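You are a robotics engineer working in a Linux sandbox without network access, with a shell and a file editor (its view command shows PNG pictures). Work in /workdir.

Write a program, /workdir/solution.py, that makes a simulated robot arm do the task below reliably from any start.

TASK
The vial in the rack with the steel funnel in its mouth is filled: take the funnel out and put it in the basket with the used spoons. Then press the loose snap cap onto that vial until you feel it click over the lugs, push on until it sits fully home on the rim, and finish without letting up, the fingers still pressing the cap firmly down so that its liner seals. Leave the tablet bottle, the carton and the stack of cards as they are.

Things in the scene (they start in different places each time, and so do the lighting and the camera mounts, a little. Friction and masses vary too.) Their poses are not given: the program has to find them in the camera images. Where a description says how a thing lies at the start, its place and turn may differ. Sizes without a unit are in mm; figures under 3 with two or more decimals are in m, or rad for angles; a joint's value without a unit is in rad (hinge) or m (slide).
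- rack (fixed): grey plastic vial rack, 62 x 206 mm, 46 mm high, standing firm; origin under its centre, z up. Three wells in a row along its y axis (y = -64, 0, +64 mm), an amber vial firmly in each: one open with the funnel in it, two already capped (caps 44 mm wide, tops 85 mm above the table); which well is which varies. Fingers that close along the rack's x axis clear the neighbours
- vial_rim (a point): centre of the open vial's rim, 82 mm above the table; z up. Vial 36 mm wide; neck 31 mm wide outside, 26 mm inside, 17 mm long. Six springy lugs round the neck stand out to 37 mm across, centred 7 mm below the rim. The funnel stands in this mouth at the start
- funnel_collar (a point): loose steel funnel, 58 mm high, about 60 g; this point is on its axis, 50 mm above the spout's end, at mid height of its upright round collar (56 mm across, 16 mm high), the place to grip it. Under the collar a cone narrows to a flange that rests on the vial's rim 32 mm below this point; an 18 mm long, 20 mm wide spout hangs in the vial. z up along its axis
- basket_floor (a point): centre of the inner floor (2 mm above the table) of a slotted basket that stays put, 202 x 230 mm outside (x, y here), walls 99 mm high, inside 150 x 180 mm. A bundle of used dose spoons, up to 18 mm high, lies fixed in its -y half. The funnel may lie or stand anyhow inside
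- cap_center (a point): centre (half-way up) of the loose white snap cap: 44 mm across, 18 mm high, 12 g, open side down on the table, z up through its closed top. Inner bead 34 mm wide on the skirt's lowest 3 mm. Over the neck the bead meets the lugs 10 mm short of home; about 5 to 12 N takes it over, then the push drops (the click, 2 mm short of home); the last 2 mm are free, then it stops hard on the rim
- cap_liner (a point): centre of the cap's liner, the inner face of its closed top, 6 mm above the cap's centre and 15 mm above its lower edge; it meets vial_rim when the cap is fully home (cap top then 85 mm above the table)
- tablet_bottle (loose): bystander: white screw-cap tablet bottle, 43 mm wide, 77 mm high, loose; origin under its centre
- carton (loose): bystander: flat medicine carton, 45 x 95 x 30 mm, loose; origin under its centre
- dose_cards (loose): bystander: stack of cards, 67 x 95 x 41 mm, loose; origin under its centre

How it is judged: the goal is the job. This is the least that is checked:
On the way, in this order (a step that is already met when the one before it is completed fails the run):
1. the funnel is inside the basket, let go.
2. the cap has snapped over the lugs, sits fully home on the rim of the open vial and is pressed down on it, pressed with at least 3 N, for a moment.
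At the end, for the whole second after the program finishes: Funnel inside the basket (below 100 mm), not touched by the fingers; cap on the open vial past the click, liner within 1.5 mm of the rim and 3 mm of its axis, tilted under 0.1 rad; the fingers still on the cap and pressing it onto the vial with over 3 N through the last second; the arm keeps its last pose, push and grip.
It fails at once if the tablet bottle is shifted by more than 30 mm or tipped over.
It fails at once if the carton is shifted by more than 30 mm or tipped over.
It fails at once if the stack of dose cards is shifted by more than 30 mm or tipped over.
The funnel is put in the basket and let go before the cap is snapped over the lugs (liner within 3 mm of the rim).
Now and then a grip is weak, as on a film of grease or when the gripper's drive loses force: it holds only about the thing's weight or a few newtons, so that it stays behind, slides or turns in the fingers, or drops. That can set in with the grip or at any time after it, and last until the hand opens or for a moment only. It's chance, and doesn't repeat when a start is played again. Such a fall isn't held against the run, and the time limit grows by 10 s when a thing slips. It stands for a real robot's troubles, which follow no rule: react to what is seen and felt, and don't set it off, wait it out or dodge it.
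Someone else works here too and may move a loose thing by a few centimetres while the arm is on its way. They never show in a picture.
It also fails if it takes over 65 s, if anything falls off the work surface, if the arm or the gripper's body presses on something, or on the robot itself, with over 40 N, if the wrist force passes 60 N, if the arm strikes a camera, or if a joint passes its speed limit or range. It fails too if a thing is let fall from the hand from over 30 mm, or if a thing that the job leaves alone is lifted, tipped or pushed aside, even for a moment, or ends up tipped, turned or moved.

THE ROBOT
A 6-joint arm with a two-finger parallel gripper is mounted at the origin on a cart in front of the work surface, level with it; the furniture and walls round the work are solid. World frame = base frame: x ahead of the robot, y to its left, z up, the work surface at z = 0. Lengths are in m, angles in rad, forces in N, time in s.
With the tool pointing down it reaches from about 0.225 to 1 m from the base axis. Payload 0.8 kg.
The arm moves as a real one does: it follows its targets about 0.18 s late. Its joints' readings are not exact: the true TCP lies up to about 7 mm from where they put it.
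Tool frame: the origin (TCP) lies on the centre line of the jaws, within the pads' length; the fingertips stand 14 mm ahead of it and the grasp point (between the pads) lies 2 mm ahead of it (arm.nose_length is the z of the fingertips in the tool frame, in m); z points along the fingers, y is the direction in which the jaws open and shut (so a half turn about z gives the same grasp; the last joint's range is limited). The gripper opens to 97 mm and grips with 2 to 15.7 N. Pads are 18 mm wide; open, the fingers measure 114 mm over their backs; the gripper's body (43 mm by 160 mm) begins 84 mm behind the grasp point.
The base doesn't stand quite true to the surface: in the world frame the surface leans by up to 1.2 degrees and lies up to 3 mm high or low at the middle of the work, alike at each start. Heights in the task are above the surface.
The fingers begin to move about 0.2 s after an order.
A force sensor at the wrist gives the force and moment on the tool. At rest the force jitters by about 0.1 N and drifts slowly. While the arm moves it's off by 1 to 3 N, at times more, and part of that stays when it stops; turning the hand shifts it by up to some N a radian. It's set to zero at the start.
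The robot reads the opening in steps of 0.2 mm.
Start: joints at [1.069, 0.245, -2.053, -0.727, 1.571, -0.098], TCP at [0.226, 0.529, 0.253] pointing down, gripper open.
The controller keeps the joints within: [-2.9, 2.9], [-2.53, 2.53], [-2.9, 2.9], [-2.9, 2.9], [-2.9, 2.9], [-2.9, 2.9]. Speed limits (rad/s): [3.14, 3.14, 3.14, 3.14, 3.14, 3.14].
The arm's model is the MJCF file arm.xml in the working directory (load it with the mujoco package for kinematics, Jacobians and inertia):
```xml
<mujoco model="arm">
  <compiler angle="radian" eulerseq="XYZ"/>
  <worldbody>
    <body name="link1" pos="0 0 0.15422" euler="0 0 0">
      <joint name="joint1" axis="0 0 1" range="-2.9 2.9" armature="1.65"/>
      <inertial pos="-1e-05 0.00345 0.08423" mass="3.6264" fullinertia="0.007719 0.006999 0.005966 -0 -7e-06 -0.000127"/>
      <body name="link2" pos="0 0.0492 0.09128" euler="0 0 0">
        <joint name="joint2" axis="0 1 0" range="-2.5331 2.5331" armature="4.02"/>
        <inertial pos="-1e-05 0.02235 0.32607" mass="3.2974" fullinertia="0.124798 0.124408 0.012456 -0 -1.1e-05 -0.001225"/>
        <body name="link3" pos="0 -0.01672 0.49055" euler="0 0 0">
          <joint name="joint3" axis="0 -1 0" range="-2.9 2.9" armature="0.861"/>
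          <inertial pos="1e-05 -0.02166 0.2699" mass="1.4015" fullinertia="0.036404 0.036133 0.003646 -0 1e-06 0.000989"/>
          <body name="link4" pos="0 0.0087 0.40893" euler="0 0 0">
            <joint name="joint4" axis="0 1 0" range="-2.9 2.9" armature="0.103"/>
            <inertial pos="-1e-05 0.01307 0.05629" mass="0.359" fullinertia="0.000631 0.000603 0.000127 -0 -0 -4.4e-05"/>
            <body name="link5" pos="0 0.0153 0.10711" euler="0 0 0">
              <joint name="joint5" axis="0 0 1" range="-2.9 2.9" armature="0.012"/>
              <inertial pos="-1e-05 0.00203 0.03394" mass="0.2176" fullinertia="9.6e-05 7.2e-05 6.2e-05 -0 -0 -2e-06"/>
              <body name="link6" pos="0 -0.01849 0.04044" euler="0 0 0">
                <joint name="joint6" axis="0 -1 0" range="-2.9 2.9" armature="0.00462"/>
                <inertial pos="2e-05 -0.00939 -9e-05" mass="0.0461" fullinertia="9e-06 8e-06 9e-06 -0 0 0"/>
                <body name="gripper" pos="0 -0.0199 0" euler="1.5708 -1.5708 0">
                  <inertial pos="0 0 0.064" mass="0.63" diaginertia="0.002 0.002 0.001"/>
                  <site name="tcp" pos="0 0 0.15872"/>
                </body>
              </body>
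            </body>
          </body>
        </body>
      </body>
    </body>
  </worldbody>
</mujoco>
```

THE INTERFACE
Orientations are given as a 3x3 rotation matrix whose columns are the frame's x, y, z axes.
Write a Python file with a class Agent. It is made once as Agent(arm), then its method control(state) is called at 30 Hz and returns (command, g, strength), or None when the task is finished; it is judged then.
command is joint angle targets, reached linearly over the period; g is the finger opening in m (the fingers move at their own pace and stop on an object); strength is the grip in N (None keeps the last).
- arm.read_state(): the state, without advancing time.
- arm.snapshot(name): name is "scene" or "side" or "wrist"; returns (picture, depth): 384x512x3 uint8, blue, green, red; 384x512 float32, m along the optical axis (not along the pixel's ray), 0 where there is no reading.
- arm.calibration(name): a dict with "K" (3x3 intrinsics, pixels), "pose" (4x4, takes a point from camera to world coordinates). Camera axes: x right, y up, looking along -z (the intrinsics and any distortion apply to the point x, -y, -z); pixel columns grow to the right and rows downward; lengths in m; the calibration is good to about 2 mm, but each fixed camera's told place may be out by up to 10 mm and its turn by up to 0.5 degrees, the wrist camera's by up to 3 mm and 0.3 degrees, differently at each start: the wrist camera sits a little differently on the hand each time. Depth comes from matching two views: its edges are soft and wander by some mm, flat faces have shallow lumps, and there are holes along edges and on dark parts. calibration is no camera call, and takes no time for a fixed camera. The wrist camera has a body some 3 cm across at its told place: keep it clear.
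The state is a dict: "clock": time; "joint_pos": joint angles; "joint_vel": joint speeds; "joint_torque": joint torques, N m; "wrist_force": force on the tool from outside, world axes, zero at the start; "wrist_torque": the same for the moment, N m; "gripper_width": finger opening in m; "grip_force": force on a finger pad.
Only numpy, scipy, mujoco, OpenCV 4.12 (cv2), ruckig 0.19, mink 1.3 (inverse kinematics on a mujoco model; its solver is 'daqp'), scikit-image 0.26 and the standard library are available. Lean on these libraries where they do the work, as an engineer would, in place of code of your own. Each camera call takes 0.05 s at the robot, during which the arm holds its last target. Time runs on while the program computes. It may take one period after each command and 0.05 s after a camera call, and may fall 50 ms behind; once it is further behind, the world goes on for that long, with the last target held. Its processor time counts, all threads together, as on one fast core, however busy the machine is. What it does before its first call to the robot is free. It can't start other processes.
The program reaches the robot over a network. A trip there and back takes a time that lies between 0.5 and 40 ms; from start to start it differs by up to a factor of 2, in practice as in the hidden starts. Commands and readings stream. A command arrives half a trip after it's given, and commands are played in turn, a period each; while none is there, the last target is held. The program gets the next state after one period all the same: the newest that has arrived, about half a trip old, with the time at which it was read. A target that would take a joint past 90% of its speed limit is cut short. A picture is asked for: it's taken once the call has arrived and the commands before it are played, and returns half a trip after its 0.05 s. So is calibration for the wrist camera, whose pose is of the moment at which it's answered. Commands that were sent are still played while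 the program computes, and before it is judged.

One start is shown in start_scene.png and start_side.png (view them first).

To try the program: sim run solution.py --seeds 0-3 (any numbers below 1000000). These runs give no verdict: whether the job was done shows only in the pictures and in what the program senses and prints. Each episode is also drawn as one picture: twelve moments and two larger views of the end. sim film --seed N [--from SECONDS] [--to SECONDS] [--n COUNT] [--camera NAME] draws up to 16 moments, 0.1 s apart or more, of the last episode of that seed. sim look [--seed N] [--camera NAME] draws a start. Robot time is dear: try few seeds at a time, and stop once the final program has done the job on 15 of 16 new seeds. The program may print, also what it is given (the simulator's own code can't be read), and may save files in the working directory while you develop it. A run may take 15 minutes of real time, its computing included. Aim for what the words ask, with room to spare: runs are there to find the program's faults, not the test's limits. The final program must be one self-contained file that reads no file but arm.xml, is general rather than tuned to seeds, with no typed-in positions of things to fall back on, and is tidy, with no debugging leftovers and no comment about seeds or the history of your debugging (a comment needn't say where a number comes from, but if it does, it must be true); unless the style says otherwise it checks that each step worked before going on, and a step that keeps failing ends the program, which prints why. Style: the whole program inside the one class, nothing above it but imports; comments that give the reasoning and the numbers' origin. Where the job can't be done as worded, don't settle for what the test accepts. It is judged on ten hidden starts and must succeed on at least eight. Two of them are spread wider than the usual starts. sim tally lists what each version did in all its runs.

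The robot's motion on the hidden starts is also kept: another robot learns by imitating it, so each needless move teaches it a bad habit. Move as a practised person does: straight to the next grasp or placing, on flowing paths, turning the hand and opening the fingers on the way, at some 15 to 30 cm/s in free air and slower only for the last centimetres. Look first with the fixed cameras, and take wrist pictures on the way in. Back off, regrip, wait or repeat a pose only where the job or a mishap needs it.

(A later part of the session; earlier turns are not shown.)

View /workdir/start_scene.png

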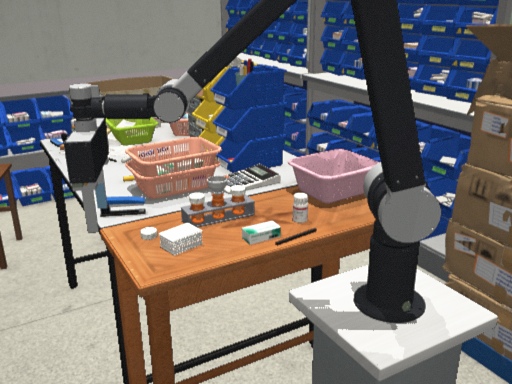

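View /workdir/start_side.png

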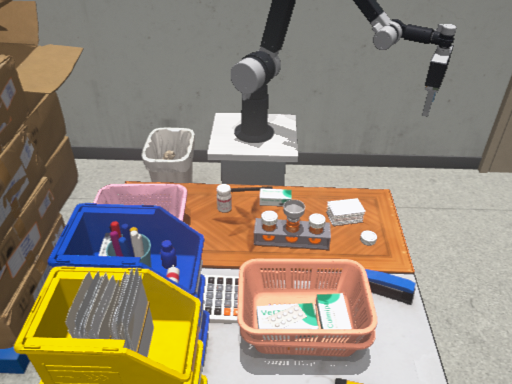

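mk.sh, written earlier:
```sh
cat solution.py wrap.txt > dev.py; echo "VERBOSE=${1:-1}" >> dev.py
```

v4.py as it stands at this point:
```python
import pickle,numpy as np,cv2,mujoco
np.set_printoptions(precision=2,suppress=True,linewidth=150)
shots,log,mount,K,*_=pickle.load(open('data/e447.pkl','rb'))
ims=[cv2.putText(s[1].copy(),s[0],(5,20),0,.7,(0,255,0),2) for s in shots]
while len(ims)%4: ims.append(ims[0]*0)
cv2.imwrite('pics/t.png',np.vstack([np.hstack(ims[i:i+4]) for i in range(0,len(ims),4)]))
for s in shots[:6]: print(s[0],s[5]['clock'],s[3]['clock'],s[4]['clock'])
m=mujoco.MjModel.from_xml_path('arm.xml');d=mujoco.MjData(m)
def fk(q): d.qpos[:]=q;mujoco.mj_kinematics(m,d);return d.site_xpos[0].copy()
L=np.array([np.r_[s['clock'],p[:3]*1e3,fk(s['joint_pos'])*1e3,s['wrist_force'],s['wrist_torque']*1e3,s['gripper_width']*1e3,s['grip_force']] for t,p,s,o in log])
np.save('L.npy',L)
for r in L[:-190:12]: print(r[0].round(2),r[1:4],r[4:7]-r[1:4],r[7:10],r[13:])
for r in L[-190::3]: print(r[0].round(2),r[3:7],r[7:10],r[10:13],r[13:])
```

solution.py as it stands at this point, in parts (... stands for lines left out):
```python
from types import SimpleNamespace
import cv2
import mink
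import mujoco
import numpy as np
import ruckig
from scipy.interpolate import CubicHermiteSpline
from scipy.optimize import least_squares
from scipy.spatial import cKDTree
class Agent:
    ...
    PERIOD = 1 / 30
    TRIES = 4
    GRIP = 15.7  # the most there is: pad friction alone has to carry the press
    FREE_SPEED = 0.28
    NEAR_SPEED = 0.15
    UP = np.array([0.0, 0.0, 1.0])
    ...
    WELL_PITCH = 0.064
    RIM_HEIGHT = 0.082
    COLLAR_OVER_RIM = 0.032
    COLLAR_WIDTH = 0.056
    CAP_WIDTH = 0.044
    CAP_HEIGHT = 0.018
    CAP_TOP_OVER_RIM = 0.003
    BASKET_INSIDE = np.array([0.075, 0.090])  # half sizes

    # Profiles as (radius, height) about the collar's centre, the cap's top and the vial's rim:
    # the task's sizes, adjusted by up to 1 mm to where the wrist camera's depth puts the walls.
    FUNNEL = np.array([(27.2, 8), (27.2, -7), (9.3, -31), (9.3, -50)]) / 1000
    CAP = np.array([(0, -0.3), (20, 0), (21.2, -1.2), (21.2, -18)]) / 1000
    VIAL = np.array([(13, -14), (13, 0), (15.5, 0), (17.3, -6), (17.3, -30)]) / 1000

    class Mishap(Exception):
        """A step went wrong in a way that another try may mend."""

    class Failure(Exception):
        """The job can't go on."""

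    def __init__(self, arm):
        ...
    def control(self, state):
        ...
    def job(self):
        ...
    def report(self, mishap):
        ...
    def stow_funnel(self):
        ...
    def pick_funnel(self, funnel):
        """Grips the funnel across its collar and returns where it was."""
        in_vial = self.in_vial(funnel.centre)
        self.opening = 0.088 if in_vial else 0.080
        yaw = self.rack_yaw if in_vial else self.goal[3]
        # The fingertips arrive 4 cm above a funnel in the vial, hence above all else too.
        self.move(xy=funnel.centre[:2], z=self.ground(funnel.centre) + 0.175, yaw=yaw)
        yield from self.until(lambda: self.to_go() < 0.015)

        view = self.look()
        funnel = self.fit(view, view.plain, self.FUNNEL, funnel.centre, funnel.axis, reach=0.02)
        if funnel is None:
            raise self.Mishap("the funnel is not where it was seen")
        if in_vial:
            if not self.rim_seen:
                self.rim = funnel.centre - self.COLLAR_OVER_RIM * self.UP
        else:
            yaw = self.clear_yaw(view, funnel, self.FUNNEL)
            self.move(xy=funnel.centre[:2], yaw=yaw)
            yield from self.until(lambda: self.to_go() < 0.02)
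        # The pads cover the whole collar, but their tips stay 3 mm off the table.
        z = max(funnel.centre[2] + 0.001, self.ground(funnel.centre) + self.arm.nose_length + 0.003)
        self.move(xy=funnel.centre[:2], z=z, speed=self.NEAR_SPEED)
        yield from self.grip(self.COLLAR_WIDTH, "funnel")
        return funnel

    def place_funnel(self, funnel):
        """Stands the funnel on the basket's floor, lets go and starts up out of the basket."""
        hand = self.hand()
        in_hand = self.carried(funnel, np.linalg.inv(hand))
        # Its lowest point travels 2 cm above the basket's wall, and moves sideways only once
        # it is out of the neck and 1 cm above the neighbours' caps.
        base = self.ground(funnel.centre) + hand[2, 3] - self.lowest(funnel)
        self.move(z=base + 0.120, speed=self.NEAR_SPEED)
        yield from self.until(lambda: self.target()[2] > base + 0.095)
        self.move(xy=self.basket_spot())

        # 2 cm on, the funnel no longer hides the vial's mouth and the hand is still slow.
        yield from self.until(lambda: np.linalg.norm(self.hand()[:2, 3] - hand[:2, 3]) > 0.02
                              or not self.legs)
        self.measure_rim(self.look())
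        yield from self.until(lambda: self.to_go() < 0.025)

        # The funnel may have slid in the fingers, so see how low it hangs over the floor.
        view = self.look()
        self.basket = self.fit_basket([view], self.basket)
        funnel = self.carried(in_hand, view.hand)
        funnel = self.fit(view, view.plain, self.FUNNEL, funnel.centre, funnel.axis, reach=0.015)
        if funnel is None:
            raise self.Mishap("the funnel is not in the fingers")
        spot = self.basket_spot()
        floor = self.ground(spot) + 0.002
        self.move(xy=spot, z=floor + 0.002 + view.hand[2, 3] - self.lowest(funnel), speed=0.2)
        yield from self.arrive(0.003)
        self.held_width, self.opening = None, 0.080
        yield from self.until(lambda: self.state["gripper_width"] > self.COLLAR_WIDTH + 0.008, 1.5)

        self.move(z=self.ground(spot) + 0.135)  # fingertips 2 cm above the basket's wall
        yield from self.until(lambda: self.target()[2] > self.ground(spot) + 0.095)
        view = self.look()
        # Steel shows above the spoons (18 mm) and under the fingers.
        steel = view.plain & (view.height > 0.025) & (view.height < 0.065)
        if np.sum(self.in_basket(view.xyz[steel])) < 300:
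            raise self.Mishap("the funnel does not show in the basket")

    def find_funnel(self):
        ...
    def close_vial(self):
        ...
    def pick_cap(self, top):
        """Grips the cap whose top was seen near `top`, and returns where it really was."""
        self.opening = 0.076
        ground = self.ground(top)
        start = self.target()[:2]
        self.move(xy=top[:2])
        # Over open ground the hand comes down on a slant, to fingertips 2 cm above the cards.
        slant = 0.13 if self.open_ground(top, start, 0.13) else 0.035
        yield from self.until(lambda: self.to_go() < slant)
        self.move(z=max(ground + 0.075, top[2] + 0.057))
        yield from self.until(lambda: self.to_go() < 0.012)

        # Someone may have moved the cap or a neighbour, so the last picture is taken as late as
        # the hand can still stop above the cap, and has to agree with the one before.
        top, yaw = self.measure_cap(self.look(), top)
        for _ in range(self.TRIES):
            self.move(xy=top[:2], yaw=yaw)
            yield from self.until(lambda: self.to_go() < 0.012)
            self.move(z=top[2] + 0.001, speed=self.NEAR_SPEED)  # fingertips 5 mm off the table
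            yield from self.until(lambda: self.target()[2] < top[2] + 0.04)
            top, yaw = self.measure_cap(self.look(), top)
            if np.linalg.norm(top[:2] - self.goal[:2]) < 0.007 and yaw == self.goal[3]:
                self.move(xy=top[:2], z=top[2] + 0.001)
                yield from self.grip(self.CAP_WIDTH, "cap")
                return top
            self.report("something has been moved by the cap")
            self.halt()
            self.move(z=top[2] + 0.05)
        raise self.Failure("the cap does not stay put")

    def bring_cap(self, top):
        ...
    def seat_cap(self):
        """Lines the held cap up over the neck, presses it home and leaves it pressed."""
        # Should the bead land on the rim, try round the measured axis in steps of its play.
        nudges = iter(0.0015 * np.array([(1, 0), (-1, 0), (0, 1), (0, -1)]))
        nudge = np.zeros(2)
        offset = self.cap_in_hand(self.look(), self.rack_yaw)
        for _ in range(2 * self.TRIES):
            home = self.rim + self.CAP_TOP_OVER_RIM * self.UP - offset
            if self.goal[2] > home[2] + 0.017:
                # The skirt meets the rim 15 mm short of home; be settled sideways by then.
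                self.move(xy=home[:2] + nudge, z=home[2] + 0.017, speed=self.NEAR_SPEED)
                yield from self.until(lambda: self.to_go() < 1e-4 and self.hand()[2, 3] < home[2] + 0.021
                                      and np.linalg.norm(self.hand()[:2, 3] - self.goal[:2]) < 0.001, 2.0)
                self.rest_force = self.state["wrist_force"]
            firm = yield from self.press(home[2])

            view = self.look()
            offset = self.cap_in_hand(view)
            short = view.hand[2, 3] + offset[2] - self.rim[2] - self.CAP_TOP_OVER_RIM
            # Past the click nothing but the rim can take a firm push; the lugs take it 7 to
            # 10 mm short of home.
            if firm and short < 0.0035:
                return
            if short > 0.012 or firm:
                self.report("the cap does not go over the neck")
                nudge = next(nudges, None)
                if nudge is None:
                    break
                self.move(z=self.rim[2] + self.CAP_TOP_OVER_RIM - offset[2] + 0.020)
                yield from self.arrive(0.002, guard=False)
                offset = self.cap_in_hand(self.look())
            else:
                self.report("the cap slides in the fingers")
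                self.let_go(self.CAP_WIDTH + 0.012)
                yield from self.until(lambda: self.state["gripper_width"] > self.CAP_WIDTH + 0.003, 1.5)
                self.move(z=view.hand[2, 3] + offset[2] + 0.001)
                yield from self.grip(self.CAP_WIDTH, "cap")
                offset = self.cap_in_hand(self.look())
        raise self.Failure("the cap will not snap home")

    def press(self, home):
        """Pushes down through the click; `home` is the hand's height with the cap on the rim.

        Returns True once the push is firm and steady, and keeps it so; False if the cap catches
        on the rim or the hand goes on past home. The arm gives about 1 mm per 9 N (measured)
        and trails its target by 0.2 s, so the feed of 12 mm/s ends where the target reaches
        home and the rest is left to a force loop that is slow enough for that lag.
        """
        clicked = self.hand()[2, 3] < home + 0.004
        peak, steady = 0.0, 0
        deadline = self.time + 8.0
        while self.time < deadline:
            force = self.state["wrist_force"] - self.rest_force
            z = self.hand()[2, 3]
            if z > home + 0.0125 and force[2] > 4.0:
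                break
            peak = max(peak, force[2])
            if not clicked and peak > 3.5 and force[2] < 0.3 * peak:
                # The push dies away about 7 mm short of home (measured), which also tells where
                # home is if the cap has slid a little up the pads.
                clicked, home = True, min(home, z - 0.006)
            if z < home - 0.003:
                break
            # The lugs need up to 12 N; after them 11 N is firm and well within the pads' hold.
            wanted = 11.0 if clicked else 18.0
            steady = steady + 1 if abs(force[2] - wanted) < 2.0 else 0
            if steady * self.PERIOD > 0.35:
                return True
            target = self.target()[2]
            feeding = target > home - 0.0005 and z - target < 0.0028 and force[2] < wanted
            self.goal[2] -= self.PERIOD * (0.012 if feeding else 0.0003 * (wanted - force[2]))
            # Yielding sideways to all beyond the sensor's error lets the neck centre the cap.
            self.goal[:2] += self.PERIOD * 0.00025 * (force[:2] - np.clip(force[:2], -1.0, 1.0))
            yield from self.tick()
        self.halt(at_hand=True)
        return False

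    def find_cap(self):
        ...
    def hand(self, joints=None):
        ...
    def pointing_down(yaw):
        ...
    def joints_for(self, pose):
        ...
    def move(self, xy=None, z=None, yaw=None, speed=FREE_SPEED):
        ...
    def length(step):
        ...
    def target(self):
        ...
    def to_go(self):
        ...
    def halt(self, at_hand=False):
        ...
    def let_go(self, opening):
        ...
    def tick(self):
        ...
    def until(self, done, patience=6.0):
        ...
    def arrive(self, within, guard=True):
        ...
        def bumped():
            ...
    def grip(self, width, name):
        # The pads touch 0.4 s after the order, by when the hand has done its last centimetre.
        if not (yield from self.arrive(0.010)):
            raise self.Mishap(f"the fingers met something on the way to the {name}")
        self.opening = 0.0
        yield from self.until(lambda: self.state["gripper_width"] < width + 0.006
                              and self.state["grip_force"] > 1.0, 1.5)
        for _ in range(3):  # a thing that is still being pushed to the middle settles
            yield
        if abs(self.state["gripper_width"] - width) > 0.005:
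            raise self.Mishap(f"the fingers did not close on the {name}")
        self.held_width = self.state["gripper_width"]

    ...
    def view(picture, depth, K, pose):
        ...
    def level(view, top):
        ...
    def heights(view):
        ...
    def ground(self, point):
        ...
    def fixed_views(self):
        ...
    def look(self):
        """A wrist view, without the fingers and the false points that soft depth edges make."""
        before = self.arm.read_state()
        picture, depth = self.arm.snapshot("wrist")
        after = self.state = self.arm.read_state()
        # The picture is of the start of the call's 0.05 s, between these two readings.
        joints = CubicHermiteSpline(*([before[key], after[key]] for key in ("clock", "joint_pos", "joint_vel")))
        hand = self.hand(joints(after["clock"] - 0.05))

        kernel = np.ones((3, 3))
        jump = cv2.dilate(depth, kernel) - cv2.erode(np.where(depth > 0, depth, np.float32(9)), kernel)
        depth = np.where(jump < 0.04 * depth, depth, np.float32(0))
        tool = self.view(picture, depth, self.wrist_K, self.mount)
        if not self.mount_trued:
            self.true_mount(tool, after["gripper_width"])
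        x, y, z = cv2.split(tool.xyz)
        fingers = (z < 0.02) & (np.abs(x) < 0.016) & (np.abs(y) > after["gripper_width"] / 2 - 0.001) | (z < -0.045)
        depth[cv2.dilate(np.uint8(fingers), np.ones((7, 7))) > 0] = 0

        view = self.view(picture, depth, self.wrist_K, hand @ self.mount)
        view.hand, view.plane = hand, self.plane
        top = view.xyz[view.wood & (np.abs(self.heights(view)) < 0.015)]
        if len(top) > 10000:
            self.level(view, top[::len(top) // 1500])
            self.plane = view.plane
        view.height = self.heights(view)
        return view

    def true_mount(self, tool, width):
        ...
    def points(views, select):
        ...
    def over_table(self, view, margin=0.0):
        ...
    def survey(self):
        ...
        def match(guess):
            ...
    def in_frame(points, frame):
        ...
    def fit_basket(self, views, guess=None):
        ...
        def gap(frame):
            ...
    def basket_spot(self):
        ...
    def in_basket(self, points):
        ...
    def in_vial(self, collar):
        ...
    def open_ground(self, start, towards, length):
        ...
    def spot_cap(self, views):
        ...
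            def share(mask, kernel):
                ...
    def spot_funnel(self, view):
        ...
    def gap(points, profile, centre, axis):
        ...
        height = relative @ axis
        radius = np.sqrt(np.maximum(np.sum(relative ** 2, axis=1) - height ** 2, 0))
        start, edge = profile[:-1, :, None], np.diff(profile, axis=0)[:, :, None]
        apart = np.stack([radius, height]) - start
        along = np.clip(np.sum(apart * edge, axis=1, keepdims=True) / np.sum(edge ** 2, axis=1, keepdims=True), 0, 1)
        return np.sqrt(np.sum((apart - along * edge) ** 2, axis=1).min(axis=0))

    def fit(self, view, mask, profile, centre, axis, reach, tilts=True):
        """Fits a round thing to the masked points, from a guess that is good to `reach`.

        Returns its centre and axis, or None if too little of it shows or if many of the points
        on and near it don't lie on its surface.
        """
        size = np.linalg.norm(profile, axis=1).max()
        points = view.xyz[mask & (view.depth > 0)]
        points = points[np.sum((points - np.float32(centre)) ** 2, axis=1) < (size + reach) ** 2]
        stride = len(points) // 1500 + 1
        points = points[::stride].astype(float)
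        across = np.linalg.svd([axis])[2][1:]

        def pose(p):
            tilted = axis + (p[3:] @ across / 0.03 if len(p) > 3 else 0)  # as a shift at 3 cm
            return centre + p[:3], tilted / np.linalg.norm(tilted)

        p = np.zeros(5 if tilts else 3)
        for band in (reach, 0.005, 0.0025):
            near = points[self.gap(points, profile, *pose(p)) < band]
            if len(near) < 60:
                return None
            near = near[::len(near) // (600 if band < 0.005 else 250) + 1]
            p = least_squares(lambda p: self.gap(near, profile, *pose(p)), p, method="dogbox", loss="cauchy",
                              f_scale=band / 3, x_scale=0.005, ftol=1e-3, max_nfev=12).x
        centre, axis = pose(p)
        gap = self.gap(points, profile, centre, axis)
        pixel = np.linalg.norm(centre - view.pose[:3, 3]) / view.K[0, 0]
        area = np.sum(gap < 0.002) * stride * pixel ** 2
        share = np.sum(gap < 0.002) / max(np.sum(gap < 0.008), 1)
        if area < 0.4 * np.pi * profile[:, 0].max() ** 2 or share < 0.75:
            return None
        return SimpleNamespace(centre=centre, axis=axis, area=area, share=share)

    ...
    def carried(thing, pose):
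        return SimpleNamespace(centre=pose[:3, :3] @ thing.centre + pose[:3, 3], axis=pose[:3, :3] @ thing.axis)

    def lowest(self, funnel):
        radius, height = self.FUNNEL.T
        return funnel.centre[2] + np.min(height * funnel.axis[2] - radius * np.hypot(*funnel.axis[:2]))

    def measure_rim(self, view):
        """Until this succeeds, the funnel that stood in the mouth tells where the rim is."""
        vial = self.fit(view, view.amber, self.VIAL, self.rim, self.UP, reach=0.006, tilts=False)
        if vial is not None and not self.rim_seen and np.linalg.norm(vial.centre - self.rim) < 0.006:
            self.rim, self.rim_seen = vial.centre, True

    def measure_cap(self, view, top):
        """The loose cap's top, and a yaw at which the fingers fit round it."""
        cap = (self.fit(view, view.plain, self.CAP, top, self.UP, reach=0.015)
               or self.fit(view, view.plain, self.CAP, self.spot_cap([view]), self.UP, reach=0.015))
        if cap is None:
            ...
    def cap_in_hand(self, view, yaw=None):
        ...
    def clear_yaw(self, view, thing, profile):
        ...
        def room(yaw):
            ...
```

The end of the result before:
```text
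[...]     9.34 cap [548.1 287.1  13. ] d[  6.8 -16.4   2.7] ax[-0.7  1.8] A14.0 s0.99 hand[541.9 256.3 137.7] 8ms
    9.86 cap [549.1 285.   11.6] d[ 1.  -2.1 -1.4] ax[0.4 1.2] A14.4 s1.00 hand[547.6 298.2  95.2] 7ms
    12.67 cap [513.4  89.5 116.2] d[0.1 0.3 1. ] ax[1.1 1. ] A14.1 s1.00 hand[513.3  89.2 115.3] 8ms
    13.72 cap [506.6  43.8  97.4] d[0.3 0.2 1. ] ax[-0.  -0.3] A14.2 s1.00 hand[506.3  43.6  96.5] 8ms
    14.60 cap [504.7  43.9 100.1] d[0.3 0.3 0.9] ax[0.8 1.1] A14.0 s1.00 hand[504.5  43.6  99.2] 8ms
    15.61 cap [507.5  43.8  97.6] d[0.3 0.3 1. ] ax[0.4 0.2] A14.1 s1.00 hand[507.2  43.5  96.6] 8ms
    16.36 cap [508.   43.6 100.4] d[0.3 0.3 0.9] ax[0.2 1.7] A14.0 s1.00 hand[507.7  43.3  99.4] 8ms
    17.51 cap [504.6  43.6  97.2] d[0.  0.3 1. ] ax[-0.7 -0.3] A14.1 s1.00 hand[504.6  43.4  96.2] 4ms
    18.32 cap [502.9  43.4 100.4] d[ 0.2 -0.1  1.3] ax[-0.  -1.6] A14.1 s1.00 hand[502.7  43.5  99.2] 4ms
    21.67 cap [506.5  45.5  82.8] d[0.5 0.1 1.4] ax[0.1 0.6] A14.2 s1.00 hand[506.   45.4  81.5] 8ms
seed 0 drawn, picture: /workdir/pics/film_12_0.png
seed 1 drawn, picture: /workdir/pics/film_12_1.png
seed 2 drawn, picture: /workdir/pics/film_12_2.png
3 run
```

```bash
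cd /workdir; cat > lib.py <<'E'
import pickle,numpy as np,cv2,mujoco
from solution import Agent
np.set_printoptions(precision=2,suppress=True,linewidth=170)
class Fake:
    nose_length=.014
    def read_state(s): s.k+=1; return s.shot[3 if s.k==1 else 4]
    def snapshot(s,n): return s.shot[1],s.shot[2].copy()
def load(name):
    R=pickle.load(open(f'data/{name}.pkl','rb'));a=Agent.__new__(Agent)
    a.model=mujoco.MjModel.from_xml_path('arm.xml');a.data=mujoco.MjData(a.model);a.__dict__.update(R['attrs'])
    a.mount=R['mount'].copy();a.wrist_K=R['K'];a.mount_trued=True;a.arm=Fake();R['w']=[s for s in R['shots'] if s[0]=='wrist']
    def look(i): a.arm.shot=R['w'][i];a.arm.k=0;return a.look()
    return R,a,look
def sheet(shots,n=4):
    ims=[cv2.putText(s[1].copy(),f"{i} {s[4]['clock']:.1f}",(5,20),0,.7,(0,255,0),2) for i,s in enumerate(shots)]
    while len(ims)%n: ims.append(ims[0]*0)
    cv2.imwrite('pics/t.png',np.vstack([np.hstack(ims[i:i+n]) for i in range(0,len(ims),n)]))
E
cat > v8.py <<'E'
from lib import *
for n in ['r446_248','r470_273','r541_303']:
    R,a,look=load(n);print([round((s[4]['clock']-s[3]['clock'])*120,2) for s in R['w']])
R,a,look=load('r470_273');o=[]
for i in(0,4,5,6):
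    v=look(i);im=R['w'][i][1].copy();im[v.height>.005]//=2;im[v.height>.005,2]=255;im[v.depth==0]=0;o.append(im)
R2,a,look=load('r541_303')
sheet(R2['w'][:8]);cv2.imwrite('pics/t.png',np.vstack([np.hstack(o),cv2.imread('pics/t.png')]))
for r in R2['log'][(R2['log'][:,0]>12.6)&(R2['log'][:,0]<13.8)|(R2['log'][:,0]>18.6)][::2]: print(r[0].round(2),r[1:4]*1e3,r[5:8]*1e3,r[8:11])
E
python v8.py
```

View /workdir/pics/t.png

```text
[9.0, 9.0, 9.0, 9.0, 9.0, 9.0, 9.0, 9.0]
[9.0, 8.0, 9.0, 8.0, 9.0, 8.0, 9.0, 8.0, 9.0]
[9.0, 10.01, 10.0, 9.0, 10.01, 10.0, 9.0, 10.01, 10.0, 9.0, 10.0, 10.0, 9.0, 10.01]
12.7 [506.42  48.4  116.3 ] [509.93  71.83 115.27] [ 0.05 -1.89  0.84]
12.77 [505.81  45.02 114.92] [508.16  62.77 115.35] [ 0.36 -0.27  0.22]
12.83 [505.58  43.81 111.56] [507.37  56.52 115.63] [-0.05  0.45  0.61]
12.9 [505.53  43.61 107.02] [506.78  51.48 115.58] [-0.31  0.04 -0.29]
12.97 [505.51  43.55 102.48] [506.53  47.89 115.57] [ 0.23 -0.6  -0.25]
13.03 [505.5   43.5   99.12] [506.97  45.76 115.46] [-0.08 -0.06  0.15]
13.1 [505.49  43.48  97.74] [507.05  44.68 112.61] [0.66 0.04 0.23]
13.17 [505.49  43.48  97.55] [506.57  44.18 107.9 ] [ 0.47 -0.24  0.3 ]
13.23 [505.49  43.48  97.55] [505.92  43.93 103.36] [ 0.26 -0.03 -0.35]
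13.3 [505.49  43.48  97.15] [505.46  43.81 100.28] [-0.22  0.53 -0.1 ]
13.37 [505.49  43.48  96.35] [505.4   43.73  98.79] [ 0.24 -0.22 -0.34]
13.43 [505.49  43.48  95.55] [505.51  43.7   98.17] [-0.12 -0.38 -0.21]
13.5 [505.49  43.48  94.75] [505.66  43.65  97.73] [-0.02 -0.38  0.05]
13.57 [505.49  43.48  93.95] [505.66  43.61  97.02] [-0.27 -0.11 -0.1 ]
13.63 [505.49  43.47  96.56] [505.98  43.59  96.54] [-1.39 -0.33  5.72]
13.78 [505.49  43.47  97.19] [507.22  43.62  96.55] [-3.74  0.52 15.52]
18.65 [505.35  45.32  97.24] [502.83  43.45  99.85] [0.02 0.23 0.14]
18.72 [505.35  45.32  97.24] [503.29  43.46 100.19] [0.08 0.24 0.21]
18.78 [505.35  45.32  97.24] [503.69  43.45  99.89] [0.14 0.53 0.08]
18.85 [505.35  45.32  97.24] [504.33  43.42  99.32] [ 0.38  0.37 -0.09]
18.92 [505.35  45.32  97.24] [504.75  43.41  98.71] [-0.    0.31 -0.15]
18.98 [505.35  45.32  97.24] [504.98  43.52  98.19] [-0.08  0.53 -0.33]
19.05 [505.35  45.32  97.24] [505.06  43.93  97.8 ] [-0.39  0.09 -0.3 ]
19.12 [505.35  45.32  97.24] [505.16  44.34  97.57] [-0.1  -0.04 -0.06]
19.18 [505.35  45.32  96.44] [505.18  44.69  97.42] [-0.18  0.19 -0.31]
19.25 [505.35  45.32  95.64] [505.25  44.95  97.35] [-0.13  0.02 -0.1 ]
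19.32 [505.35  45.32  94.84] [505.32  45.15  97.16] [ 0.05  0.14 -0.03]
19.38 [505.35  45.32  94.04] [505.39  45.25  96.69] [ 0.2   0.08 -0.5 ]
19.45 [505.35  45.32  93.24] [505.5   45.32  96.03] [ 0.12  0.15 -0.43]
19.52 [505.35  45.32  92.44] [505.59  45.36  95.3 ] [ 0.15 -0.19 -0.34]
19.58 [505.35  45.32  91.64] [505.74  45.38  94.55] [-0.37 -0.08 -0.34]
19.65 [505.35  45.32  90.84] [505.88  45.37  93.81] [-0.11 -0.14 -0.12]
19.72 [505.35  45.32  90.04] [505.96  45.35  93.03] [-0.88 -0.56  0.14]
19.78 [505.35  45.32  89.24] [506.02  45.4   92.26] [-1.8  -0.14  1.43]
19.85 [505.28  45.32  88.74] [506.21  45.37  91.74] [-6.6  -0.14  7.94]
19.92 [505.12  45.32  88.3 ] [506.29  45.36  91.35] [-11.49  -0.11  13.56]
19.98 [504.96  45.32  87.83] [506.28  45.4   90.8 ] [-10.72   0.46  10.38]
20.05 [504.8   45.32  87.03] [506.23  45.38  90.08] [-10.61   0.06   8.45]
20.12 [504.66  45.32  86.23] [506.18  45.41  89.32] [-8.21  0.37  3.59]
20.18 [504.56  45.32  85.43] [506.11  45.41  88.44] [-7.23  0.39  1.08]
20.25 [504.48  45.32  84.63] [506.05  45.39  87.6 ] [-6.02  0.23  0.8 ]
20.32 [504.42  45.32  83.83] [505.96  45.45  86.67] [-3.45  0.62 -3.92]
20.38 [504.39  45.32  83.03] [505.86  45.41  85.74] [-2.56  0.35 -5.28]
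20.45 [504.38  45.34  82.23] [505.6   45.58  84.78] [-1.83  2.66 -5.45]
20.52 [504.37  45.34  81.43] [505.71  45.59  84.27] [-1.91  0.77 -3.83]
20.58 [504.36  45.34  80.91] [505.95  45.54  83.92] [-1.9   0.01 -1.82]
20.65 [504.34  45.34  80.4 ] [506.    45.45  83.51] [-2.37  0.2   0.42]
20.72 [504.33  45.34  79.89] [505.94  45.46  82.91] [-1.41 -0.02  0.1 ]
20.78 [504.33  45.34  79.38] [505.9   45.44  82.31] [-0.93 -0.08  0.  ]
20.85 [504.32  45.34  79.2 ] [505.93  45.38  81.81] [-2.05 -0.55  3.35]
20.92 [504.27  45.34  79.15] [505.97  45.39  81.59] [-4.95 -0.4  10.39]
20.98 [504.18  45.34  79.19] [505.98  45.4   81.54] [-6.21 -0.41 12.85]
21.05 [504.11  45.34  79.21] [505.99  45.4   81.47] [-4.25  0.25 10.3 ]
21.12 [504.02  45.34  79.26] [506.05  45.41  81.45] [-6.92  0.03 13.5 ]
21.18 [503.92  45.34  79.3 ] [506.05  45.4   81.44] [-6.97  0.07 13.1 ]
21.25 [503.84  45.34  79.34] [506.05  45.42  81.46] [-5.65  0.11 12.09]
21.32 [503.77  45.34  79.34] [506.02  45.43  81.47] [-4.79  0.07 11.13]
21.38 [503.71  45.34  79.34] [506.02  45.41  81.48] [-4.49  0.12 10.73]
21.45 [503.66  45.34  79.34] [506.02  45.42  81.47] [-4.24  0.02 10.45]
21.52 [503.61  45.34  79.32] [506.01  45.42  81.49] [-3.9   0.05 10.09]
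21.58 [503.59  45.34  79.31] [506.03  45.42  81.48] [-3.7   0.08  9.79]
```

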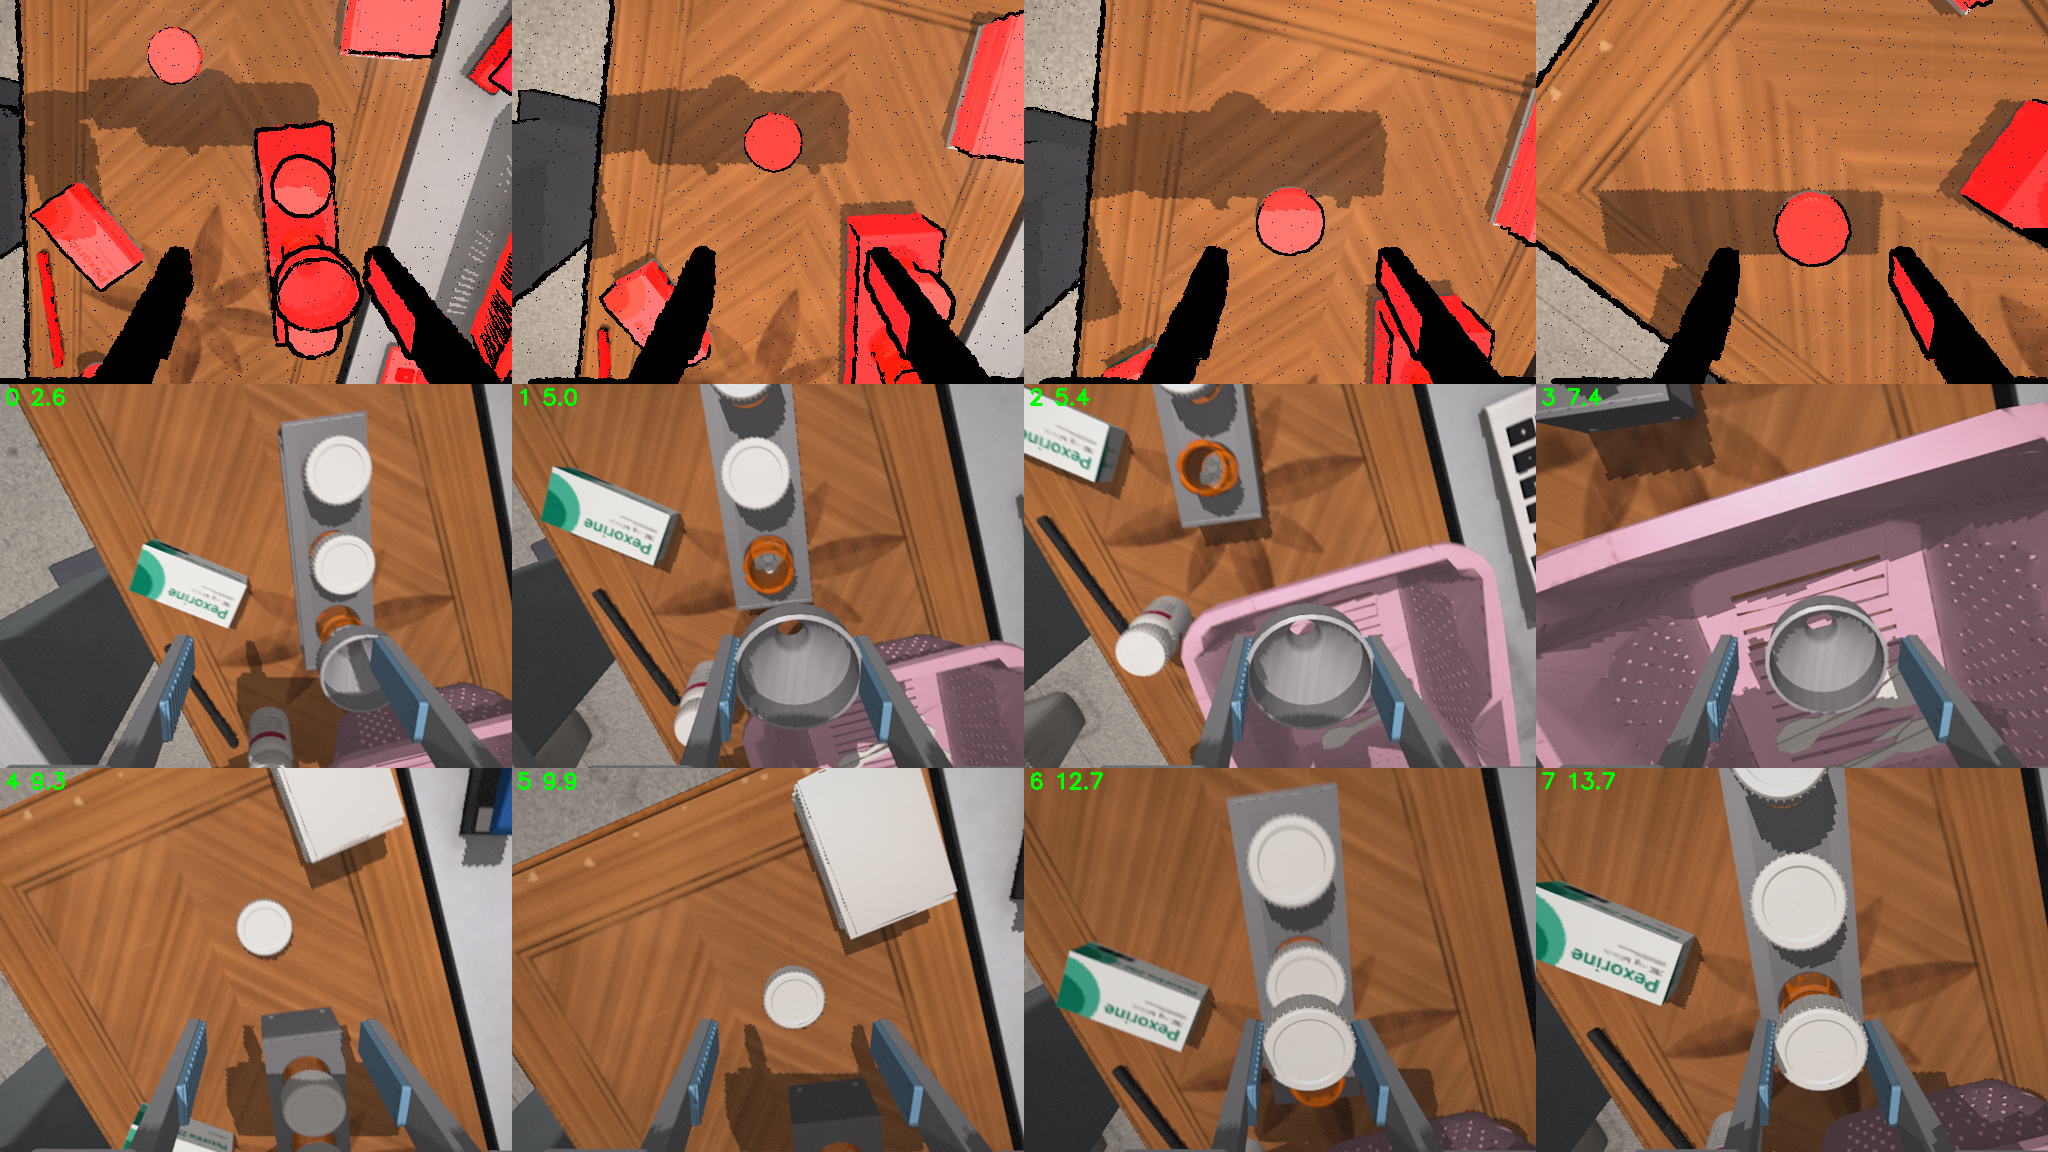

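```bash
cd /workdir; cat > v9.py <<'E'
from lib import *
from scipy.optimize import least_squares
def wall(a,v,rim):
    p=v.xyz[v.amber&(v.depth>0)];p=p[(np.linalg.norm(p[:,:2]-rim[:2],axis=1)<.024)&(p[:,2]>rim[2]-.033)&(p[:,2]<rim[2]-.019)].astype(float)
    r=least_squares(lambda c:np.linalg.norm(p[:,:2]-c,axis=1)-.0173,rim[:2],loss='cauchy',f_scale=.0007,x_scale=.001)
    return r.x*1e3,len(p),(np.median(abs(r.fun))*1e3).round(2)
R,a,look=load('r541_303')
for i in range(7,len(R['w'])):v=look(i);print(i,wall(a,v,a.rim),v.hand[:3,3]*1e3)
R,a,look=load('r446_248');v=look(7);print(wall(a,v,a.rim))
shots,log,mount,K,*_=pickle.load(open('data/e447.pkl','rb'));a.mount=mount
for s in shots:
    if s[0] in('above','above2','around','held','lifted','vial','over','over2','end'):
        R['w']=[s];v=look(0);print(s[0],wall(a,v,a.rim))
E
python v9.py
```

```text
7 (array([504.81,  45.43]), 338, np.float64(0.28)) [506.29  43.59  96.49]
8 (array([505.12,  45.33]), 319, np.float64(0.28)) [504.47  43.6   99.19]
9 (array([504.97,  45.49]), 339, np.float64(0.26)) [507.21  43.5   96.64]
10 (array([504.79,  45.4 ]), 339, np.float64(0.18)) [507.67  43.3   99.44]
11 (array([505.19,  45.43]), 344, np.float64(0.3)) [504.59  43.37  96.19]
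12 (array([505.08,  45.38]), 333, np.float64(0.22)) [502.67  43.46  99.16]
13 (array([505.11,  45.83]), 225, np.float64(0.18)) [506.03  45.42  81.48]
(array([450.11, -61.49]), 312, np.float64(0.16))
above (array([449.21, -63.08]), 20, np.float64(0.09))
above2 (array([449.9 , -62.47]), 163, np.float64(0.25))
around (array([450.25, -62.36]), 293, np.float64(0.18))
held (array([450.05, -62.34]), 295, np.float64(0.16))
lifted (array([449.6 , -62.52]), 171, np.float64(0.39))
vial (array([450.07, -62.47]), 346, np.float64(0.42))
over (array([450.17, -62.52]), 213, np.float64(0.2))
over2 (array([450.01, -62.33]), 292, np.float64(0.15))
end (array([450.73, -62.35]), 353, np.float64(0.22))
```

```bash
cd /workdir; cat > ed.py <<'E'
import re
def rep(a,b):
    s=open('solution.py').read(); assert s.count(a)==1,(s.count(a),a); open('solution.py','w').write(s.replace(a,b))
E
cat > e1.py <<'E'
from ed import rep
rep('''        kernel = np.ones((3, 3))
        jump = cv2.dilate(depth, kernel) - cv2.erode(np.where(depth > 0, depth, np.float32(9)), kernel)
        depth = np.where(jump < 0.04 * depth, depth, np.float32(0))
        tool = self.view(picture, depth, self.wrist_K, self.mount)
        if not self.mount_trued:
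            self.true_mount(tool, after["gripper_width"])
        x, y, z = cv2.split(tool.xyz)
        fingers = (z < 0.02) & (np.abs(x) < 0.016) & (np.abs(y) > after["gripper_width"] / 2 - 0.001) | (z < -0.045)
        depth[cv2.dilate(np.uint8(fingers), np.ones((7, 7))) > 0] = 0
''','''        tool = self.view(picture, depth, self.wrist_K, self.mount)
        if not self.mount_trued:
            self.true_mount(tool, after["gripper_width"])
        x, y, z = cv2.split(tool.xyz)
        fingers = (z < 0.02) & (np.abs(x) < 0.016) & (tool.blue | (np.abs(y) > after["gripper_width"] / 2))
        fingers = cv2.dilate(np.uint8(fingers | (z < -0.045)), np.ones((7, 7))) > 0
        kernel = np.ones((3, 3))
        jump = cv2.dilate(depth, kernel) - cv2.erode(np.where(depth > 0, depth, np.float32(9)), kernel)
        depth = np.where((jump < 0.04 * depth) & ~fingers, depth, np.float32(0))
''')
rep('''        yield from self.until(lambda: self.to_go() < 0.015)

        view = self.look()
        funnel = self.fit(view, view.plain, self.FUNNEL, funnel.centre, funnel.axis, reach=0.02)
        if funnel is None:
            raise self.Mishap("the funnel is not where it was seen")
        if in_vial:
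            if not self.rim_seen:
                self.rim = funnel.centre - self.COLLAR_OVER_RIM * self.UP
        else:
''','''        yield from self.until(lambda: self.to_go() < 0.006)

        view = self.look()
        funnel = self.measure_funnel(view, funnel)
        if not in_vial:
''')
rep('''        yield from self.grip(self.COLLAR_WIDTH, "funnel")
        return funnel
''','''        yield from self.grip(self.COLLAR_WIDTH, "funnel")

        # A picture taken in motion is off by a millimetre or two, too much for the cap. Now the
        # hand stands still, just where it will hold the cap, and the funnel rests on the rim.
        view = self.look()
        funnel = self.measure_funnel(view, funnel)
        if in_vial and not self.rim_seen:
            self.rim, self.rim_seen = funnel.centre - self.COLLAR_OVER_RIM * self.UP, True
            self.measure_vial(view)
        return funnel
''')
rep('''"""Grips the funnel across its collar and returns where it was."""''','''"""Grips the funnel across its collar and returns its pose."""''')
rep('''
        # 2 cm on, the funnel no longer hides the vial's mouth and the hand is still slow.
        yield from self.until(lambda: np.linalg.norm(self.hand()[:2, 3] - hand[:2, 3]) > 0.02
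                              or not self.legs)
        self.measure_rim(self.look())
        yield from self.until(lambda: self.to_go() < 0.025)
''','''        yield from self.until(lambda: self.to_go() < 0.025)
''')
rep('''        funnel = self.carried(in_hand, view.hand)
        funnel = self.fit(view, view.plain, self.FUNNEL, funnel.centre, funnel.axis, reach=0.015)
        if funnel is None:
            raise self.Mishap("the funnel is not in the fingers")
''','''        funnel = self.measure_funnel(view, self.carried(in_hand, view.hand))
''')
rep('''    def measure_rim(self, view):
        """Until this succeeds, the funnel that stood in the mouth tells where the rim is."""
        vial = self.fit(view, view.amber, self.VIAL, self.rim, self.UP, reach=0.006, tilts=False)
        if vial is not None and not self.rim_seen and np.linalg.norm(vial.centre - self.rim) < 0.006:
            self.rim, self.rim_seen = vial.centre, True
''','''    def measure_funnel(self, view, guess):
        funnel = self.fit(view, view.plain, self.FUNNEL, guess.centre, guess.axis, reach=0.02)
        if funnel is None:
            raise self.Mishap("the funnel is not where it was last seen")
        return funnel

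    def measure_vial(self, view):
        """Corrects the vial's axis from its wall, which shows even under a funnel or a cap."""
        wall = view.xyz[view.amber] - self.rim
        # Between the rack's top (36 mm under the rim) and the neck (17 mm under it).
        wall = wall[(np.hypot(wall[:, 0], wall[:, 1]) < 0.024) & (wall[:, 2] > -0.033) & (wall[:, 2] < -0.019)]
        if len(wall) > 100:
            self.rim[:2] += least_squares(lambda shift: np.linalg.norm(wall[:, :2] - shift, axis=1) - self.VIAL_RADIUS,
                                          [0.0, 0.0], loss="cauchy", f_scale=0.0007, x_scale=0.001).x
''')
rep('''about the collar's centre, the cap's top and the vial's rim:
    # the task's''','''about the collar's centre and the cap's top, and the vial's
    # radius: the task's''')
rep('''    VIAL = np.array([(13, -14), (13, 0), (15.5, 0), (17.3, -6), (17.3, -30)]) / 1000
''','''    VIAL_RADIUS = 0.0173
''')
rep('''        for _ in range(3):  # a thing that is still being pushed to the middle settles
            yield
''','''        yield  # a thing that is still being pushed to the middle settles
''')
rep("top[2] + 0.04)","top[2] + 0.025)")
rep("0.00025 * (force","0.0004 * (force")
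rep('''axis, reach, tilts=True):''','''axis, reach):''')
rep('''np.zeros(5 if tilts else 3)''','np.zeros(5)')
rep('''axis + (p[3:] @ across / 0.03 if len(p) > 3 else 0)''','axis + p[3:] @ across / 0.03')
rep('''                offset = self.cap_in_hand(self.look())
            else:''','''                view = self.look()
                self.measure_vial(view)
                offset = self.cap_in_hand(view)
            else:''')
rep("np.array([(1, 0), (-1, 0), (0, 1), (0, -1)])","np.array([(0, 0), (1, 0), (-1, 0), (0, 1), (0, -1)])")
rep("# Should the bead land on the rim, try round the measured axis in steps of its play.","# Should the bead land on the rim: measure anew, then try round that in steps of its play.")
E
python e1.py; sed -i 's/, tilts=True//; s/, tilts)/)/' wrap.txt
python - <<'E'
s=open('wrap.txt').read()
s=s.replace("    def control(s, st):","""    def measure_vial(s,v):
        r=s.rim.copy(); super().measure_vial(v); s.fits.append(f"vial {s.rim*1e3} d{(s.rim-r)*1e3}")
    def control(s, st):""")
open('wrap.txt','w').write(s)
E
sh mk.sh; sim run dev.py --seeds 1-6
```

```text
seed 1: ran (20.23 s, 0.1 s of it while the program computed)
  peaks (forces smoothed over 0.04 s; joint_speed as a share of its limit): {'wrist_N': 11.77, 'joint_speed': 0.38}
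  printed:
    11.0 s: something has been moved by the cap.
    r470_273 mount [1.  2.6] F [-1.5  0.6  9.4] rim [589.8 132.5  79.3] True
    2.62 funnel [588.3 131.3 110.6] d[-3.5 -5.6 -1.5] ax[2.  2.2] A22.9 s1.00 hand[568.4 159.  178.1] 12ms
    4.03 funnel [588.3 132.6 111.3] d[0.  1.3 0.6] ax[0.8 1.6] A23.3 s1.00 hand[588.8 131.4 112.2] 12ms
    vial [589.8 132.5  79.3] d[ 1.5 -0.1  0. ]
    6.13 funnel [ 550.  -188.4  170. ] d[ 0.1 -0.1 -0.3] ax[-1.4  2. ] A23.5 s1.00 hand[ 550.3 -189.5  171.3] 8ms
    10.38 cap [457.1 269.7  13.3] d[-13.5  -3.9  -3.3] ax[0.5 1.5] A13.8 s0.99 hand[473.7 229.2 136.7] 8ms
    11.04 cap [457.9 270.2  14.5] d[0.8 0.4 1.3] ax[1.  1.5] A13.8 s1.00 hand[462.5 271.6  72.8] 8ms
    12.22 cap [458.5 270.6  14.7] d[0.6 0.4 0.2] ax[1. 1.] A14.1 s1.00 hand[458.6 270.6  56.3] 8ms
    14.72 cap [561.4 167.2 120.1] d[ 0.2  0.3 -0.8] ax[0.2 1.4] A14.1 s1.00 hand[561.2 166.9 120.9] 8ms
    18.93 cap [590.5 132.6  82.1] d[ 0.2  0.3 -0.7] ax[-0.2  0.9] A14.5 s1.00 hand[590.3 132.3  82.8] 8ms
seed 2: ran (19.7 s, 0.1 s of it while the program computed)
  peaks (forces smoothed over 0.04 s; joint_speed as a share of its limit): {'wrist_N': 10.77, 'joint_speed': 0.2}; upsets: ['cap was moved 19 mm at 11.5 s']
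  printed:
    4.7 s: the fingers have lost their hold.
    r541_303 mount [1.4 0.3] F [-2.6  0.7  9.8] rim [505.2  45.3  80. ] True
    weak [4.2 4.6] 14 4.1
    2.68 funnel [505.5  45.3 111.9] d[  8.  -13.4   5.7] ax[0.4 1.9] A22.0 s1.00 hand[478.2  84.3 172.7] 19ms
    4.07 funnel [506.2  45.8 112. ] d[0.7 0.5 0.1] ax[0.  2.4] A23.6 s1.00 hand[506.   45.4 113.5] 12ms
    vial [505.2  45.3  80. ] d[-1.  -0.5  0. ]
    5.18 funnel [507.4  46.4 112. ] d[ 2.2  1.1 -0. ] ax[0.8 2.5] A20.1 s1.00 hand[505.4  42.3 170.1] 8ms
    5.26 funnel [507.3  46.5 111.7] d[-0.1  0.1 -0.3] ax[0.1 2.8] A20.9 s1.00 hand[505.7  42.3 171.5] 8ms
    6.71 funnel [507.9  46.8 112. ] d[0.6 0.3 0.3] ax[0.6 2.1] A23.7 s1.00 hand[507.7  46.5 113.2] 8ms
    8.06 funnel [532.1 -57.3 171.1] d[-0.1 -0.1 -0. ] ax[-0.1  2.1] A23.5 s1.00 hand[531.9 -57.5 172.3] 8ms
    12.02 cap [548.1 286.8  13. ] d[  6.8 -16.7   2.7] ax[0.3 1.3] A14.1 s1.00 hand[541.9 256.8 137.6] 12ms
    12.57 cap [548.7 284.9  11.5] d[ 0.7 -1.9 -1.5] ax[0.2 0.9] A14.2 s1.00 hand[548.7 297.6  82.1] 8ms
    15.24 cap [513.1  90.2 117.8] d[0.3 0.7 1. ] ax[1.1 1.1] A14.1 s1.00 hand[512.7  89.4 116.8] 8ms
    18.39 cap [506.   45.2  82.9] d[0.3 0.6 1.2] ax[-0.1  0.8] A14.1 s1.00 hand[505.7  44.6  81.7] 8ms
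seed 3: ran (19.99 s, 0.1 s of it while the program computed)
  peaks (forces smoothed over 0.04 s; joint_speed as a share of its limit): {'wrist_N': 10.05, 'joint_speed': 0.25}; upsets: ['cap was moved 25 mm at 1.0 s']
  printed:
    r443_369 mount [-0.8  0.5] F [-2.6  0.1  9.1] rim [613.8  72.1  80.1] True
    2.77 funnel [614.5  72.  111.1] d[  3.1 -10.9  -2.6] ax[-0.1  0.8] A24.4 s0.98 hand[585.2 110.4 180.4] 12ms
    4.17 funnel [614.8  72.7 112.1] d[0.2 0.7 1. ] ax[1.2 2.7] A23.8 s1.00 hand[614.8  72.1 112.6] 8ms
    vial [613.8  72.1  80.1] d[-1.  -0.6  0. ]
    5.94 funnel [ 510.4 -130.6  168.1] d[-0.1 -0.   0. ] ax[1.  1.9] A23.5 s1.00 hand[ 510.5 -131.2  168.6] 8ms
    10.34 cap [424.5 381.8  13.1] d[-19.1  12.4  -1.3] ax[1.  1.1] A14.4 s1.00 hand[445.3 323.3 119.8] 8ms
    11.14 cap [425.1 382.5  14.3] d[0.6 0.7 1.3] ax[1.  1.6] A14.3 s1.00 hand[427.3 383.2  60.2] 8ms
    14.01 cap [590.5 116.7 122.1] d[-0.2  1.2 -0.2] ax[-0.4  0.6] A14.1 s1.00 hand[590.7 115.6 122.3] 8ms
    18.68 cap [615.2  72.1  82.9] d[ 0.1  1.2 -0.1] ax[0.3 0.7] A14.3 s1.00 hand[615.   70.9  83. ] 8ms
seed 4: ran (19.01 s, 0.09 s of it while the program computed)
  peaks (forces smoothed over 0.04 s; joint_speed as a share of its limit): {'wrist_N': 14.76, 'joint_speed': 0.24}
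  printed:
    r447_199 mount [-1.3  0.6] F [-0.3  0.1 10.8] rim [581.  105.5  77. ] True
    2.66 funnel [581.1 106.7 107.9] d[ 4.8 -0.8 -7.5] ax[-0.4  1.8] A22.7 s0.99 hand[551.7 132.3 181.8] 12ms
    4.10 funnel [581.3 106.  109. ] d[ 0.2 -0.8  1.1] ax[1.2 2.5] A23.7 s1.00 hand[581.5 106.8 109.5] 8ms
    vial [581.  105.5  77. ] d[-0.2 -0.5  0. ]
    5.97 funnel [ 557.8 -148.8  168.3] d[-0.  0.  0.] ax[1.1 2.4] A23.4 s1.00 hand[ 558.1 -148.   168.9] 12ms
    9.91 cap [442.5 198.3  11.7] d[-5.4 -0.8 -7.7] ax[1.1 2. ] A13.7 s0.99 hand[456.3 160.4 131.5] 12ms
    10.48 cap [444.1 196.6  12.7] d[ 1.6 -1.7  1. ] ax[0.6 0.6] A14.0 s1.00 hand[448.6 199.6  76.4] 8ms
    12.89 cap [545.7 127.6 116.4] d[-0.2 -1.  -1. ] ax[0.4 0.9] A14.2 s1.00 hand[545.8 128.6 117.4] 8ms
    17.70 cap [580.1 105.6  79.6] d[-0.  -0.9 -0.9] ax[0.4 1.1] A14.3 s1.00 hand[580.1 106.5  80.5] 8ms
seed 5: ran (18.62 s, 0.09 s of it while the program computed)
  peaks (forces smoothed over 0.04 s; joint_speed as a share of its limit): {'wrist_N': 9.86, 'joint_speed': 0.23}
  printed:
    r371_285 mount [-2.6 -0.1] F [-2.6  0.4  9.3] rim [534.3 -40.1  78.8] True
    3.00 funnel [536.5 -41.7 109.3] d[ 1.2 -3.6 -7.8] ax[1.  2.5] A23.2 s1.00 hand[515.5  -7.8 183. ] 8ms
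    4.47 funnel [537.3 -39.6 110.8] d[0.7 2.1 1.5] ax[1.1 1.8] A23.2 s1.00 hand[536.9 -41.8 110.9] 11ms
    vial [534.3 -40.1  78.8] d[-2.9 -0.6  0. ]
    5.95 funnel [ 559.2 -181.7  170.2] d[ 0.1 -0.1  0.1] ax[1.3 2.4] A22.9 s1.00 hand[ 558.8 -183.8  170.2] 8ms
    10.42 cap [355.  287.4  11. ] d[-16.6   1.5  -8.1] ax[0.3 1.4] A14.2 s0.99 hand[384.1 245.4 113.1] 12ms
    11.16 cap [356.  285.6  13.2] d[ 1.  -1.8  2.2] ax[0.  1.8] A14.3 s1.00 hand[357.7 288.5  60.5] 8ms
    14.07 cap [511.   -1.1 117. ] d[-0.1 -0.2 -0.6] ax[0.2 1.3] A13.9 s1.00 hand[511.1  -0.9 117.6] 8ms
    17.32 cap [535.2 -40.3  81.6] d[ 0.  -0.2 -0.5] ax[0.2 0.3] A14.2 s1.00 hand[535.2 -40.   82.1] 8ms
seed 6: ran (19.61 s, 0.09 s of it while the program computed)
  peaks (forces smoothed over 0.04 s; joint_speed as a share of its limit): {'wrist_N': 9.8, 'joint_speed': 0.22}
  printed:
    r387_356 mount [-0.6 -0.2] F [-2.8  0.3  9.2] rim [614.3  65.1  81.3] True
    2.80 funnel [615.3  65.1 112.5] d[ -6.  -15.4  -4.8] ax[1.9 2.3] A23.7 s1.00 hand[595.5 106.6 183.9] 11ms
    4.23 funnel [615.7  65.9 113.3] d[0.4 0.8 0.7] ax[0.1 2.5] A23.1 s1.00 hand[615.6  65.1 114. ] 8ms
    vial [614.3  65.1  81.3] d[-1.4 -0.8  0. ]
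    6.07 funnel [ 564.3 -176.   170.3] d[-0.1 -0.1  0. ] ax[-0.   2.1] A23.3 s1.00 hand[ 564.2 -176.6  171. ] 8ms
    10.67 cap [369.9 341.3  15.2] d[-17.2 -14.7  -3.2] ax[1.3 0.9] A13.8 s0.99 hand[395.9 311.2 121.9] 11ms
    11.47 cap [369.8 342.   16.2] d[-0.1  0.7  1. ] ax[0.3 0.8] A14.0 s1.00 hand[371.7 342.6  63.4] 8ms
    14.37 cap [586.7 103.4 122.3] d[ 0.3  1.5 -0.3] ax[-0.1  0.6] A13.9 s1.00 hand[586.4 101.9 122.6] 8ms
    18.30 cap [615.3  65.1  84.1] d[ 0.3  1.5 -0.2] ax[0.5 0.6] A14.1 s1.00 hand[615.   63.6  84.3] 8ms
seed 1 drawn, picture: /workdir/pics/film_18_1.png
seed 2 drawn, picture: /workdir/pics/film_18_2.png
seed 3 drawn, picture: /workdir/pics/film_18_3.png
seed 4 drawn, picture: /workdir/pics/film_18_4.png
seed 5 drawn, picture: /workdir/pics/film_18_5.png
seed 6 drawn, picture: /workdir/pics/film_18_6.png
6 run
```

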